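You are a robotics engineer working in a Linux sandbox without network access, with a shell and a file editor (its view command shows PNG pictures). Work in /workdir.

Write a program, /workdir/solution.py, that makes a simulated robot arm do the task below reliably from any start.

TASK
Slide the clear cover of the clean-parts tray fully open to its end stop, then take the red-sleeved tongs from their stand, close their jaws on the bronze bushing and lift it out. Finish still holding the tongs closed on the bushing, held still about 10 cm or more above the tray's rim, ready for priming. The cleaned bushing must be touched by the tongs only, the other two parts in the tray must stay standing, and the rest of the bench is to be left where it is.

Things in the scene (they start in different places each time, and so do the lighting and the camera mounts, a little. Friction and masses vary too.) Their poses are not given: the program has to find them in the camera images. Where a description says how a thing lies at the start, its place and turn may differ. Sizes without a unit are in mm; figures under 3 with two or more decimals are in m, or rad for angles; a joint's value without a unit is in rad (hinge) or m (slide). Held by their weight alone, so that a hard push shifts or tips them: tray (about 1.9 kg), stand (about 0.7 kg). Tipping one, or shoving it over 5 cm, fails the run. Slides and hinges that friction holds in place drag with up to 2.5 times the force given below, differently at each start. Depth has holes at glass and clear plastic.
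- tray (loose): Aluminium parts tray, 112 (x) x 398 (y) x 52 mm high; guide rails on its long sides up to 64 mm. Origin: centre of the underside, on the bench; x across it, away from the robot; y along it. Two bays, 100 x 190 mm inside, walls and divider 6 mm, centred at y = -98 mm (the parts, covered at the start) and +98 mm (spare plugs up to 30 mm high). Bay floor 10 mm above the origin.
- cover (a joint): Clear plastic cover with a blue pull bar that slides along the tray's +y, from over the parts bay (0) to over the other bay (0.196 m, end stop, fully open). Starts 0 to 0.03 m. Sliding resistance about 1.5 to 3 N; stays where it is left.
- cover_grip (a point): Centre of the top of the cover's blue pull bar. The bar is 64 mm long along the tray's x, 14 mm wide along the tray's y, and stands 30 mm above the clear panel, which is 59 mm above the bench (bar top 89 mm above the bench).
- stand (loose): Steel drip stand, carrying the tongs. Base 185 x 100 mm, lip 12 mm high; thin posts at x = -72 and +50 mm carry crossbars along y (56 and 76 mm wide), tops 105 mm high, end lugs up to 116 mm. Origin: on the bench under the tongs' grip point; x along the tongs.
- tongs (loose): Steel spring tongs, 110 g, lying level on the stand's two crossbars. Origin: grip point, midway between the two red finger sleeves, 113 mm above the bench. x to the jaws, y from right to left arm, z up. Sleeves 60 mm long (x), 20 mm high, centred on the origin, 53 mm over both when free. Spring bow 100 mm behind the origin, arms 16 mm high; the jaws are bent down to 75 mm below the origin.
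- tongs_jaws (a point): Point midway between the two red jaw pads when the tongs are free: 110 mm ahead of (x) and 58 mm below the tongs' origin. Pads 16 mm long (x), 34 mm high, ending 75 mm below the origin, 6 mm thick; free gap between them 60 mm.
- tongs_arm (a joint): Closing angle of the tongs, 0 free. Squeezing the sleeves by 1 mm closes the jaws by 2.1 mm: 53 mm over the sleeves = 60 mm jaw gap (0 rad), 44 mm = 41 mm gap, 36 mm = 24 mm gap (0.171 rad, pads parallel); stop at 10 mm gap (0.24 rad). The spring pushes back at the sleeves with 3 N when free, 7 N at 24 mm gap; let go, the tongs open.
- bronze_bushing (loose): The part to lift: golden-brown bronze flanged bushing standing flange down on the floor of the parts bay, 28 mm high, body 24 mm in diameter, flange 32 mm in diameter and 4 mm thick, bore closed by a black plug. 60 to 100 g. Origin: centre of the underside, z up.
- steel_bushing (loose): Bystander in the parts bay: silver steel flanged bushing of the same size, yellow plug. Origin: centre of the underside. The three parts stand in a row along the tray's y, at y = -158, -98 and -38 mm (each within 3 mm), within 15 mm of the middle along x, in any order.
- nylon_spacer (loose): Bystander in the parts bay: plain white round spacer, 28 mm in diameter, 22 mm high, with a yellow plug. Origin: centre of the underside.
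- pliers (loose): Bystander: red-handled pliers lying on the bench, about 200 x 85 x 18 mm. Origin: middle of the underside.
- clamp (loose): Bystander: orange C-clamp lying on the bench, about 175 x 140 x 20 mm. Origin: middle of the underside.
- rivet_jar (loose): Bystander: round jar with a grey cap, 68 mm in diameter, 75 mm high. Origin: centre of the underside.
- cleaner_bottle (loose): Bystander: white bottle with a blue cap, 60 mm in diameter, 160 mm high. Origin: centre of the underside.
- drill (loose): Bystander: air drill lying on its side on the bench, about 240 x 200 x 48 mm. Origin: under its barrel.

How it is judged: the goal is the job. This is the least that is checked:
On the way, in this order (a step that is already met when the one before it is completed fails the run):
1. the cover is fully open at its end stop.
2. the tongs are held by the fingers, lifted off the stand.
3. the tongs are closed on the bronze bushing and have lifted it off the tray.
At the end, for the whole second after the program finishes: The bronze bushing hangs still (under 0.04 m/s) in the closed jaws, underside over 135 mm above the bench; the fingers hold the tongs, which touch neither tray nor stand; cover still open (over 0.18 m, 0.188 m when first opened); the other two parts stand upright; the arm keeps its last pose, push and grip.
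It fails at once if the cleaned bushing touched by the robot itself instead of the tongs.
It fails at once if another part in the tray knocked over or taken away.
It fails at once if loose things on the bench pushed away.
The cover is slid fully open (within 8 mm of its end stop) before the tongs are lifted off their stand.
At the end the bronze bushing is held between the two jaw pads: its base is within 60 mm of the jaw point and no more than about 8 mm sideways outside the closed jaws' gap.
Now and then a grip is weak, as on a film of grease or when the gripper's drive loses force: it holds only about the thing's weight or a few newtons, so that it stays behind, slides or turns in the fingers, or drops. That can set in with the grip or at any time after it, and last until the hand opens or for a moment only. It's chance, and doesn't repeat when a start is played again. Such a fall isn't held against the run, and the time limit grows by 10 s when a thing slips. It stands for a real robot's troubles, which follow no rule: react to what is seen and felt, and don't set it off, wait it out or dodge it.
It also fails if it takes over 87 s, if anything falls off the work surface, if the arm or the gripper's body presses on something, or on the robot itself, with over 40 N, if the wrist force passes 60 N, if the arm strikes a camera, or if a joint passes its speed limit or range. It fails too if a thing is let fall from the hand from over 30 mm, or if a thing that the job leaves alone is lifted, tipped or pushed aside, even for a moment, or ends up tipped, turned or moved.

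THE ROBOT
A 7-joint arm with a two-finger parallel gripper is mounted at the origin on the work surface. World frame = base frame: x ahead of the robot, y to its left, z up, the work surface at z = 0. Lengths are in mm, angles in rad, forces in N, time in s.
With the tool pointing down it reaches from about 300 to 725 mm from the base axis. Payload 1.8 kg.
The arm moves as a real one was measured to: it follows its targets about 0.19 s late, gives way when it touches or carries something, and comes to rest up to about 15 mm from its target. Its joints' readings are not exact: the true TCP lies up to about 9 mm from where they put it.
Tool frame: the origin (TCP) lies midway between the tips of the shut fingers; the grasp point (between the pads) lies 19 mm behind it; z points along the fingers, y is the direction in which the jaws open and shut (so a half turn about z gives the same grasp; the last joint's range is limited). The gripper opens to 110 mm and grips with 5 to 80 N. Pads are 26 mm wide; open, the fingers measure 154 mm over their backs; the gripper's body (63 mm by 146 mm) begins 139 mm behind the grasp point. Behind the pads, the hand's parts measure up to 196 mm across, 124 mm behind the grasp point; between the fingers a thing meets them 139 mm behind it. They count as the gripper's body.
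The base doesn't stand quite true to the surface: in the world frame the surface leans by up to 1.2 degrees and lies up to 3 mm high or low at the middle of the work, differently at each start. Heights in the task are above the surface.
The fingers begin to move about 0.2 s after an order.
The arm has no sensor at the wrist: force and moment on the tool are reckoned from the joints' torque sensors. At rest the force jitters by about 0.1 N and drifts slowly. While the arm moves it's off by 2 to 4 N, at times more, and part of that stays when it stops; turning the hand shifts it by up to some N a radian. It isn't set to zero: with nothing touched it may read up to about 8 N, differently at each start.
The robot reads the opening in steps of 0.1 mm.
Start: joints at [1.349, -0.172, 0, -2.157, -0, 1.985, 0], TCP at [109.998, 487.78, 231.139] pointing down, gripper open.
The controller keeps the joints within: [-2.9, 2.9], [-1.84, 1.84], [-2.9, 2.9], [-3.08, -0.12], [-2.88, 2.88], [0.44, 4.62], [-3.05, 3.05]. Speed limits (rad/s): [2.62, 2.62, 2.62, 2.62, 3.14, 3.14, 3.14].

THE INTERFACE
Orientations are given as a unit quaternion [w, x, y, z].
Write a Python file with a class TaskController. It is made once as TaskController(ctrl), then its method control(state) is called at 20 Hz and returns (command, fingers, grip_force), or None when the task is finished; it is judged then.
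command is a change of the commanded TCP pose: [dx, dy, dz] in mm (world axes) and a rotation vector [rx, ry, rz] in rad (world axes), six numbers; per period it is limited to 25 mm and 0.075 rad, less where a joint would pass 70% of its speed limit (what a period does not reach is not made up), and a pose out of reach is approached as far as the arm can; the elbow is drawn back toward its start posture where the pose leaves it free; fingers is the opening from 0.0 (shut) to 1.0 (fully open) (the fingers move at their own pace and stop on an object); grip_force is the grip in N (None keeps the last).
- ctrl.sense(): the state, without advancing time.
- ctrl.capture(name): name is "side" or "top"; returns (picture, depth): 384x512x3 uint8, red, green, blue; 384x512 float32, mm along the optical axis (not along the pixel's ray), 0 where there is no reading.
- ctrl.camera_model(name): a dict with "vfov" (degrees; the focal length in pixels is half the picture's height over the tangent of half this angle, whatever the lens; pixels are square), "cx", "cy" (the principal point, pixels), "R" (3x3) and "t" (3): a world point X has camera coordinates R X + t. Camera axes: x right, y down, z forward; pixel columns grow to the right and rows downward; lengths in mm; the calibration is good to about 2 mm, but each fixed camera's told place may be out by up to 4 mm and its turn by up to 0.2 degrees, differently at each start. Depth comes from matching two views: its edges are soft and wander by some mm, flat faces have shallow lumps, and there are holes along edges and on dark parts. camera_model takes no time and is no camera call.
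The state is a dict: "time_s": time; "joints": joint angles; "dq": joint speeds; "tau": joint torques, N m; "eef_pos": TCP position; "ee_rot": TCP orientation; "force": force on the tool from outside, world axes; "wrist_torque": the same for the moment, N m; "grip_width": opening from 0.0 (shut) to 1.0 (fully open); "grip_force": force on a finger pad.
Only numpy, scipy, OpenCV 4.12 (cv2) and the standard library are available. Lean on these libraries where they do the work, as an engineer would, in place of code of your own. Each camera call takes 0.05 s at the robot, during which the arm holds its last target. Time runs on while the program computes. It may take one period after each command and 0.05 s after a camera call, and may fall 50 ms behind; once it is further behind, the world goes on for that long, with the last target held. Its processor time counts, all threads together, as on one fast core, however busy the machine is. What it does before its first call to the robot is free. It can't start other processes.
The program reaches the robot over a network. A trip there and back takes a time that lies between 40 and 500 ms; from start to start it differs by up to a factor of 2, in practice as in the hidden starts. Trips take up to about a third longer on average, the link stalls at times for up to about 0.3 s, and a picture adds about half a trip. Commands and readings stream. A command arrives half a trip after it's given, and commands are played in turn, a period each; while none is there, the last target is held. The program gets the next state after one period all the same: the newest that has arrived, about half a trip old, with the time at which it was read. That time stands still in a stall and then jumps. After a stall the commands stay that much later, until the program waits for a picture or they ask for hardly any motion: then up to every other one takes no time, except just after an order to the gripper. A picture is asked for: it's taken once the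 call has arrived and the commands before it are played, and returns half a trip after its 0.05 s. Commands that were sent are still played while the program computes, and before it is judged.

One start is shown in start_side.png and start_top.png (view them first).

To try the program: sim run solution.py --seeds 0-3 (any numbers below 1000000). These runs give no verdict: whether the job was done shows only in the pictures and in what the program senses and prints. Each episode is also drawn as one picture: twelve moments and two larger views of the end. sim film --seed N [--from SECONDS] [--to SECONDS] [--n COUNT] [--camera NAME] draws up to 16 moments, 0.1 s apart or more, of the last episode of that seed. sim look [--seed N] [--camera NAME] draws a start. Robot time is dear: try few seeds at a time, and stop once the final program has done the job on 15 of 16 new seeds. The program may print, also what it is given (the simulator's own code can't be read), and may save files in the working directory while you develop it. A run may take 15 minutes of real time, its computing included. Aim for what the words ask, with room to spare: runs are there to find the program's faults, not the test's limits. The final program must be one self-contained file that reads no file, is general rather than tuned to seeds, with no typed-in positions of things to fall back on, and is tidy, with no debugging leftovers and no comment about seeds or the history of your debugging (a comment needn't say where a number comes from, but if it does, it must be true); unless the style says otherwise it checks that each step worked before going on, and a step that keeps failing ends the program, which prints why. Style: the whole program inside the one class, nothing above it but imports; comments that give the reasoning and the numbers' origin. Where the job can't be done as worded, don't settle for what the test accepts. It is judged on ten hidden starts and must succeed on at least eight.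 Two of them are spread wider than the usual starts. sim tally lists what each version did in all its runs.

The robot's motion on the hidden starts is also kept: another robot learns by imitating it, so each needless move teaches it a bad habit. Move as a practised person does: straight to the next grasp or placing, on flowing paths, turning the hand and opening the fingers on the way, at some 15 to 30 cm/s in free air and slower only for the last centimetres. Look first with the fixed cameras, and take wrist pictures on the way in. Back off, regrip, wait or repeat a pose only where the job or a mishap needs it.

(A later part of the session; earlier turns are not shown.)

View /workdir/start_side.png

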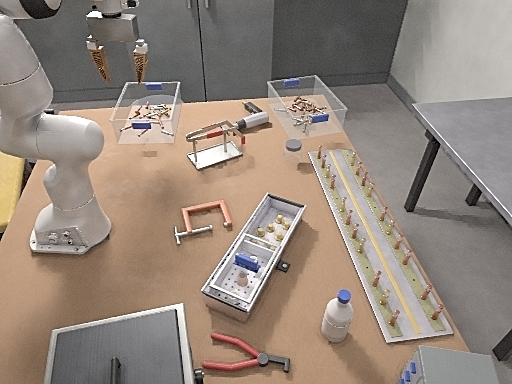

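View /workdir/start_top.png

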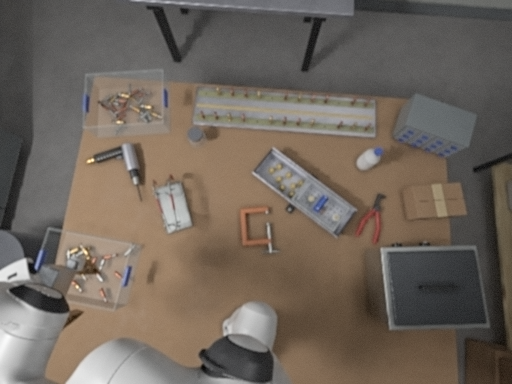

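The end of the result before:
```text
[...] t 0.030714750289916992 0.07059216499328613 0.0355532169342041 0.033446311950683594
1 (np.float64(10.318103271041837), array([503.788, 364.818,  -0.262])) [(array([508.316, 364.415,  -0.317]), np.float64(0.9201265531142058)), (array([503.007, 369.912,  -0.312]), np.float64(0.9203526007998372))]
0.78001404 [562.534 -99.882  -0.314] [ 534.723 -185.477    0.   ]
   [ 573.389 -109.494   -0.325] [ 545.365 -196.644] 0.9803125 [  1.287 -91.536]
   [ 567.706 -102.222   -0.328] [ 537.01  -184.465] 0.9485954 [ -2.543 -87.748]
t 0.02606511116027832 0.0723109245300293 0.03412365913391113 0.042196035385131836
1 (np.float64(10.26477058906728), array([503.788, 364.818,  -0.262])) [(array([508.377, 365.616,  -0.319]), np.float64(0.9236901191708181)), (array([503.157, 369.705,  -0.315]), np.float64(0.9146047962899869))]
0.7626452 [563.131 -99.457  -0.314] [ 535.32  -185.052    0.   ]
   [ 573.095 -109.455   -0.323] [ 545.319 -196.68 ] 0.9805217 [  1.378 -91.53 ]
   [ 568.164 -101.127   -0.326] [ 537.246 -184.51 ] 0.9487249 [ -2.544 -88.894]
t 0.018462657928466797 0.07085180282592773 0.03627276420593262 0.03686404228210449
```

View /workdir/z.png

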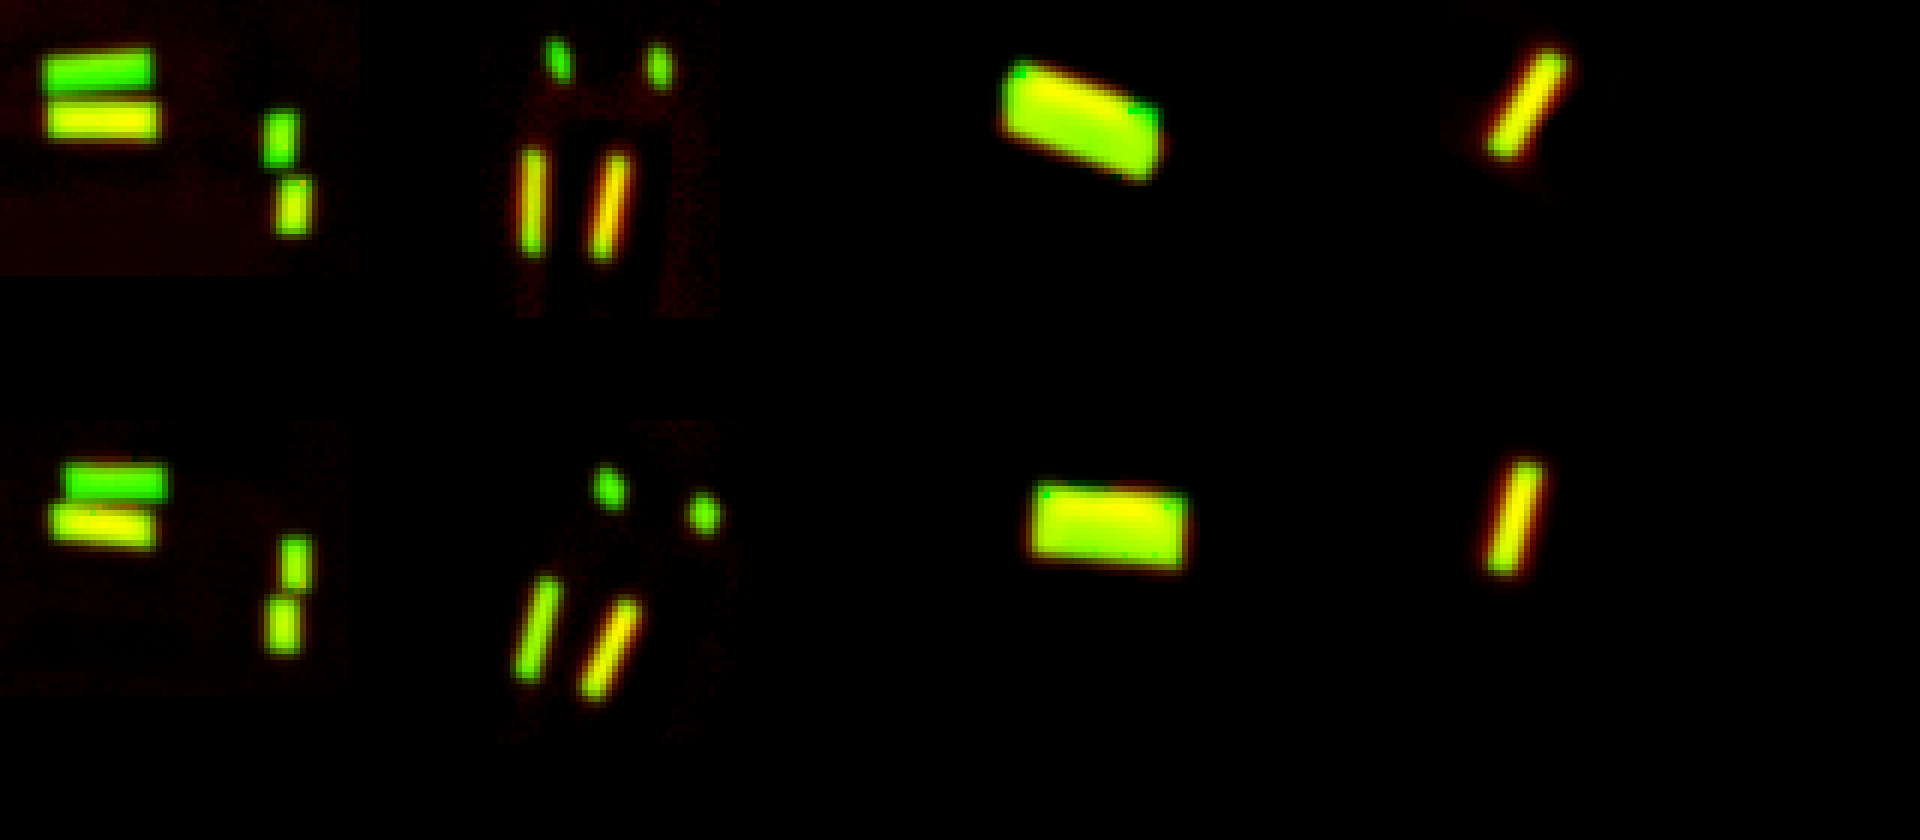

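```bash
cd /workdir; mkdir -p logs; cat > tail.py <<'E'

import pickle as _pk, os as _os
_Base = TaskController
class _Spy:
    def __init__(s, c): s.c=c; s.pics=[]; s.log=[]
    def sense(s): return s.c.sense()
    def camera_model(s,n): return s.c.camera_model(n)
    def capture(s,n):
        r=s.c.capture(n); s.pics.append((n,r,s.c.sense(),len(s.log))); return r
class TaskController(_Base):
    def __init__(s, ctrl):
        s._spy=_Spy(ctrl); s._f='/workdir/logs/r%03d.pkl'%len([f for f in _os.listdir('/workdir/logs') if f.endswith('pkl')]); print(s._f)
        s._fh=open(s._f,'wb'); _pk.dump({n:ctrl.camera_model(n) for n in ('side','top')},s._fh); s._n=0
        super().__init__(s._spy)
    def control(s, st):
        try:
            r=super().control(st)
        finally:
            for p in s._spy.pics[s._n:]: _pk.dump(('pic',p),s._fh)
            s._n=len(s._spy.pics); s._fh.flush()
        e=(st,r,s.cmd.copy(),getattr(s,'goal',s.cmd).copy()); s._spy.log.append(e); _pk.dump(('log',e),s._fh); s._fh.flush()
        return r
E
cat > ld.py <<'E'
import pickle,numpy as np,cv2
np.set_printoptions(precision=2,suppress=True,linewidth=200)
def load(k):
    f=open('logs/r%03d.pkl'%k,'rb');cams=pickle.load(f);pics=[];log=[]
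    while 1:
        try:t,e=pickle.load(f)
        except EOFError:break
        (pics if t=='pic' else log).append(e)
    return cams,pics,log
class C:
    def __init__(s,k): s.cams,s.pics,s.log=load(k);s.i=0
    def capture(s,n): assert s.pics[s.i][0]==n; return s.pics[s.i][1]
    def camera_model(s,n): return s.cams[n]
    def sense(s): return s.pics[s.i][2]
def plot(panels,t,fn='z.png',W=1900,H=260):
    out=[]
    for name,Y in panels:
        Y=np.array(Y,float).reshape(len(t),-1);I=np.full((H,W,3),255,np.uint8);lo,hi=Y.min(),Y.max()+1e-6
        X=lambda a:(50+(a-t[0])/(t[-1]-t[0])*(W-60));F=lambda y:H-10-(y-lo)/(hi-lo)*(H-20)
        st=10**np.floor(np.log10((hi-lo)/2));st*=2 if (hi-lo)/st>10 else 1
        for g in np.arange(np.ceil(lo/st)*st,hi,st): cv2.line(I,(50,int(F(g))),(W,int(F(g))),(220,220,220));cv2.putText(I,'%.3g'%g,(0,int(F(g))+4),0,.4,(0,0,0))
        for g in range(int(t[0])+1,int(t[-1])+1): cv2.line(I,(int(X(g)),0),(int(X(g)),H),(220,220,220));cv2.putText(I,str(g),(int(X(g)),H-2),0,.4,(0,0,0))
        for j in range(Y.shape[1]): cv2.polylines(I,[np.c_[X(t),F(Y[:,j])].astype(np.int32)],False,[(0,0,255),(0,160,0),(255,0,0),(0,0,0),(200,0,200),(0,170,200),(200,200,0)][j%7],1,cv2.LINE_AA)
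        cv2.putText(I,name,(60,15),0,.55,(0,0,0));out.append(I)
    cv2.imwrite(fn,np.vstack(out))
E
cat > ex1.py <<'E'
    def control(self, st):
        self.st=st
        if not hasattr(self,'gen'):
            self.cmd=np.array([109.998,487.78,231.139]); self.yaw=1.349; self.w=110.; self.F=15; self.gen=self.job()
        return next(self.gen,None)
    def step(self,p,yaw):
        d=np.r_[p-self.cmd,0,0,yaw-self.yaw]; self.cmd=np.array(p,float); self.yaw=yaw
        return d,self.w/110,self.F
    def go(self,p,yaw,T):
        p0,y0=self.cmd.copy(),self.yaw;n=int(T*20)
        for i in range(1,n+1):
            s=i/n;s=s**3*(10-15*s+6*s*s)
            yield self.step(p0+(p-p0)*s,y0+(yaw-y0)*s)
    def wait(self,T):
        for i in range(int(T*20)): yield self.step(self.cmd,self.yaw)
    def W(self,p):
        return np.mean([c['tilt']@np.array(p,float)+c['origin'] for c in self.cams.values()],0)
    def job(self):
        s,t=self.look('side'),self.look('top')
        b,res=self.find_tongs(s,t);tg=(res[0][0]+res[1][0])/2
        sc,pose,bar=self.find_tray(s,t);tr=(self.fit_tray(s,pose)+self.fit_tray(t,pose))/2
        bar=np.mean([self.fit_bar(v,bar[:2],tr[2])[0] for v in (s,t)],0)
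        self.w=60
        yield from self.go(self.W([*bar,190]),tr[2],3.5)
        yield from self.go(self.W([*bar,110]),tr[2],.7)
        yield from self.wait(1);self.look('side')
        self.cmd0=self.W([*bar,73])+(self.cmd-self.st['eef_pos'])
        yield from self.go(self.cmd0,tr[2],.6)
        yield from self.wait(.5);self.w=0
        yield from self.wait(1);self.look('side')
        ey=self.rz(tr[2])[:,1];d=98-(bar-tr[:2])@ey[:2]
        yield from self.go(self.cmd+self.W([*(bar+ey[:2]*(d-10)),73])-self.W([*bar,73]),tr[2],1.5)
        for i in range(35): yield self.step(self.cmd+ey*1,self.yaw)
        yield from self.wait(.5);self.look('side')
        yield from self.go(self.cmd-ey*10,self.yaw,.4)
        self.w=80
        yield from self.wait(.5)
        yield from self.go(self.cmd+[0,0,110],self.yaw,.8)
        yield from self.go(self.W([*tg[:2],180]),tg[2],1.5)
        yield from self.go(self.W([*tg[:2],135]),tg[2],.6)
        yield from self.wait(.8);self.look('side');self.look('top')
        yield from self.go(self.W([*tg[:2],94])+(self.cmd-self.st['eef_pos']),tg[2],.6)
        yield from self.wait(.8);self.look('side')
        self.w=46;self.F=40
        yield from self.wait(1)
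        yield from self.go(self.cmd+[0,0,110],self.yaw,.9)
        self.look('side')
        h=np.array([*tr[:2],130])+self.rz(tr[2])@[-110,-98,0]
        yield from self.go(self.W(h)+[0,0,40],tr[2],2.5)
        yield from self.go(self.W(h),tr[2],.6)
        yield from self.wait(.8);self.look('side');self.look('top')
        for ax in range(3):
            for sg in (1,-1):
                for i in range(16): yield self.step(self.cmd+np.eye(3)[ax]*sg*.5,self.yaw)
                yield from self.wait(.3)
E
cat per.py ex1.py tail.py > dev.py; sim run dev.py --seeds 0; ls pics
cat > pl.py <<'E'
import sys;from ld import *
from scipy.spatial.transform import Rotation as Rot
cams,pics,log=load(int(sys.argv[1]))
t=np.array([e[0]['time_s'] for e in log]);g=lambda k:np.array([e[0][k] for e in log])
cmd=np.array([e[2][:3] for e in log]);goal=np.array([e[3][:3] for e in log]);P=g('eef_pos');R=Rot.from_quat(g('ee_rot'),scalar_first=True).as_matrix()
m=(t>=float(sys.argv[2]))&(t<=float(sys.argv[3])) if len(sys.argv)>2 else t>-1
v=np.r_[[[0,0,0]],np.diff(P,axis=0)/np.maximum(np.diff(t),.01)[:,None]]
pan=[('pos',P),('vel',np.c_[v,np.linalg.norm(v,axis=1)]),('pos-cmd',np.clip(P-cmd,-15,15)),('pos-goal',np.clip(P-goal,-8,8)),('force',g('force')),('tilt deg',np.degrees(R[:,:2,2])),('width,gripF',np.c_[g('grip_width')*110,g('grip_force')]),('torque',g('wrist_torque'))]
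plot([(n,y[m]) for n,y in pan],t[m],H=220)
print([(p[0],round(p[2]['time_s'],2)) for p in pics])
E
python3 pl.py 0
```

View /workdir/z.png

```text
seed 0: ran (35.17 s, 0.16 s of it while the program computed)
  peaks (forces smoothed over 0.04 s; joint_speed as a share of its limit): {'wrist_N': 10.0, 'joint_speed': 0.34}
  printed:
    /workdir/logs/r000.pkl
seed 0 drawn, picture: /workdir/pics/film_3_0.png
1 run
film_3_0.png
look_1.png
look_10.png
look_11.png
look_12.png
look_13.png
look_2.png
look_3.png
look_4.png
look_5.png
look_6.png
look_7.png
look_8.png
look_9.png
[('side', 0.23), ('top', 0.55), ('side', 6.24), ('side', 8.7), ('side', 12.81), ('side', 17.82), ('top', 18.14), ('side', 19.88), ('side', 22.12), ('side', 26.53), ('top', 26.84)]
```

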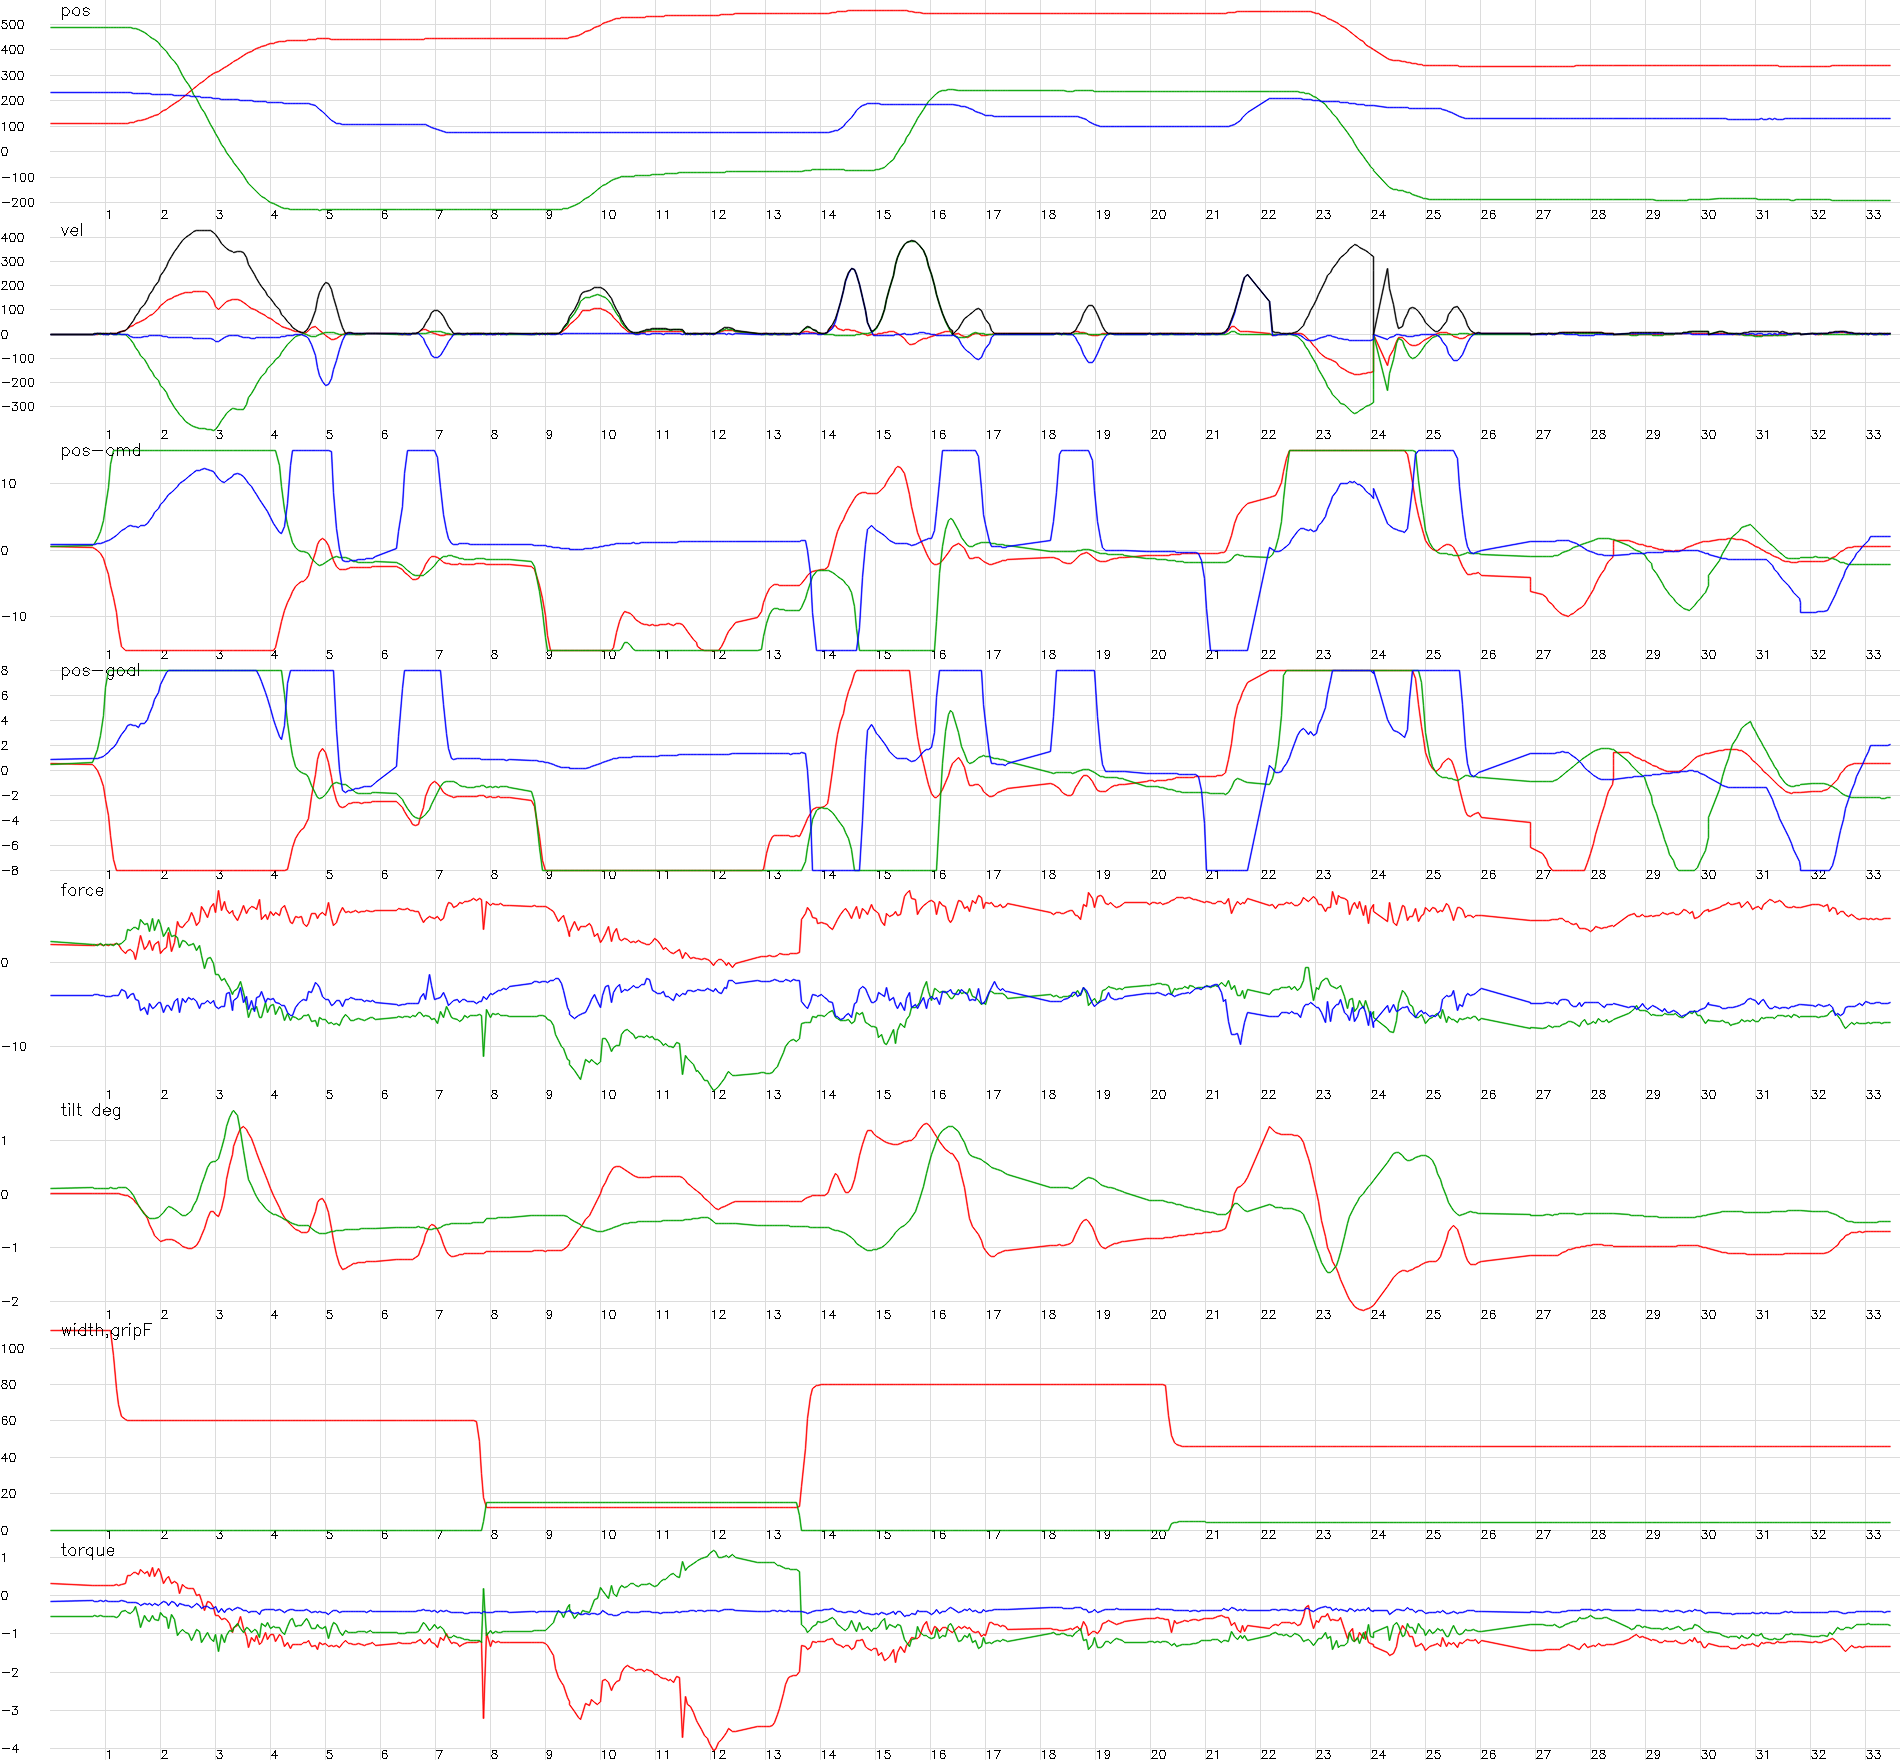

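View /workdir/pics/film_3_0.png

```bash
cd /workdir; cat > sh.py <<'E'
import sys;from ld import *
cams,pics,log=load(int(sys.argv[1]));idx=list(map(int,sys.argv[2:])) or range(len(pics));out=[]
for i in idx:
    n,(im,d),st,_=pics[i];I=cv2.resize(im[30:330,130:370,::-1] if n=='side' else im[60:300,140:380,::-1],(640,800 if n=='side' else 640),interpolation=cv2.INTER_CUBIC)
    I=np.vstack([I,np.zeros((800-len(I),640,3),np.uint8)]);cv2.putText(I,'%d %.1f'%(i,st['time_s']),(5,20),0,.7,(0,255,255),2);out.append(I)
while len(out)%3: out.append(out[0]*0)
cv2.imwrite('z2.png',np.vstack([np.hstack(out[i:i+3]) for i in range(0,len(out),3)]))
E
python3 sh.py 0 4 5 6 7 9 10
```

View /workdir/z2.png

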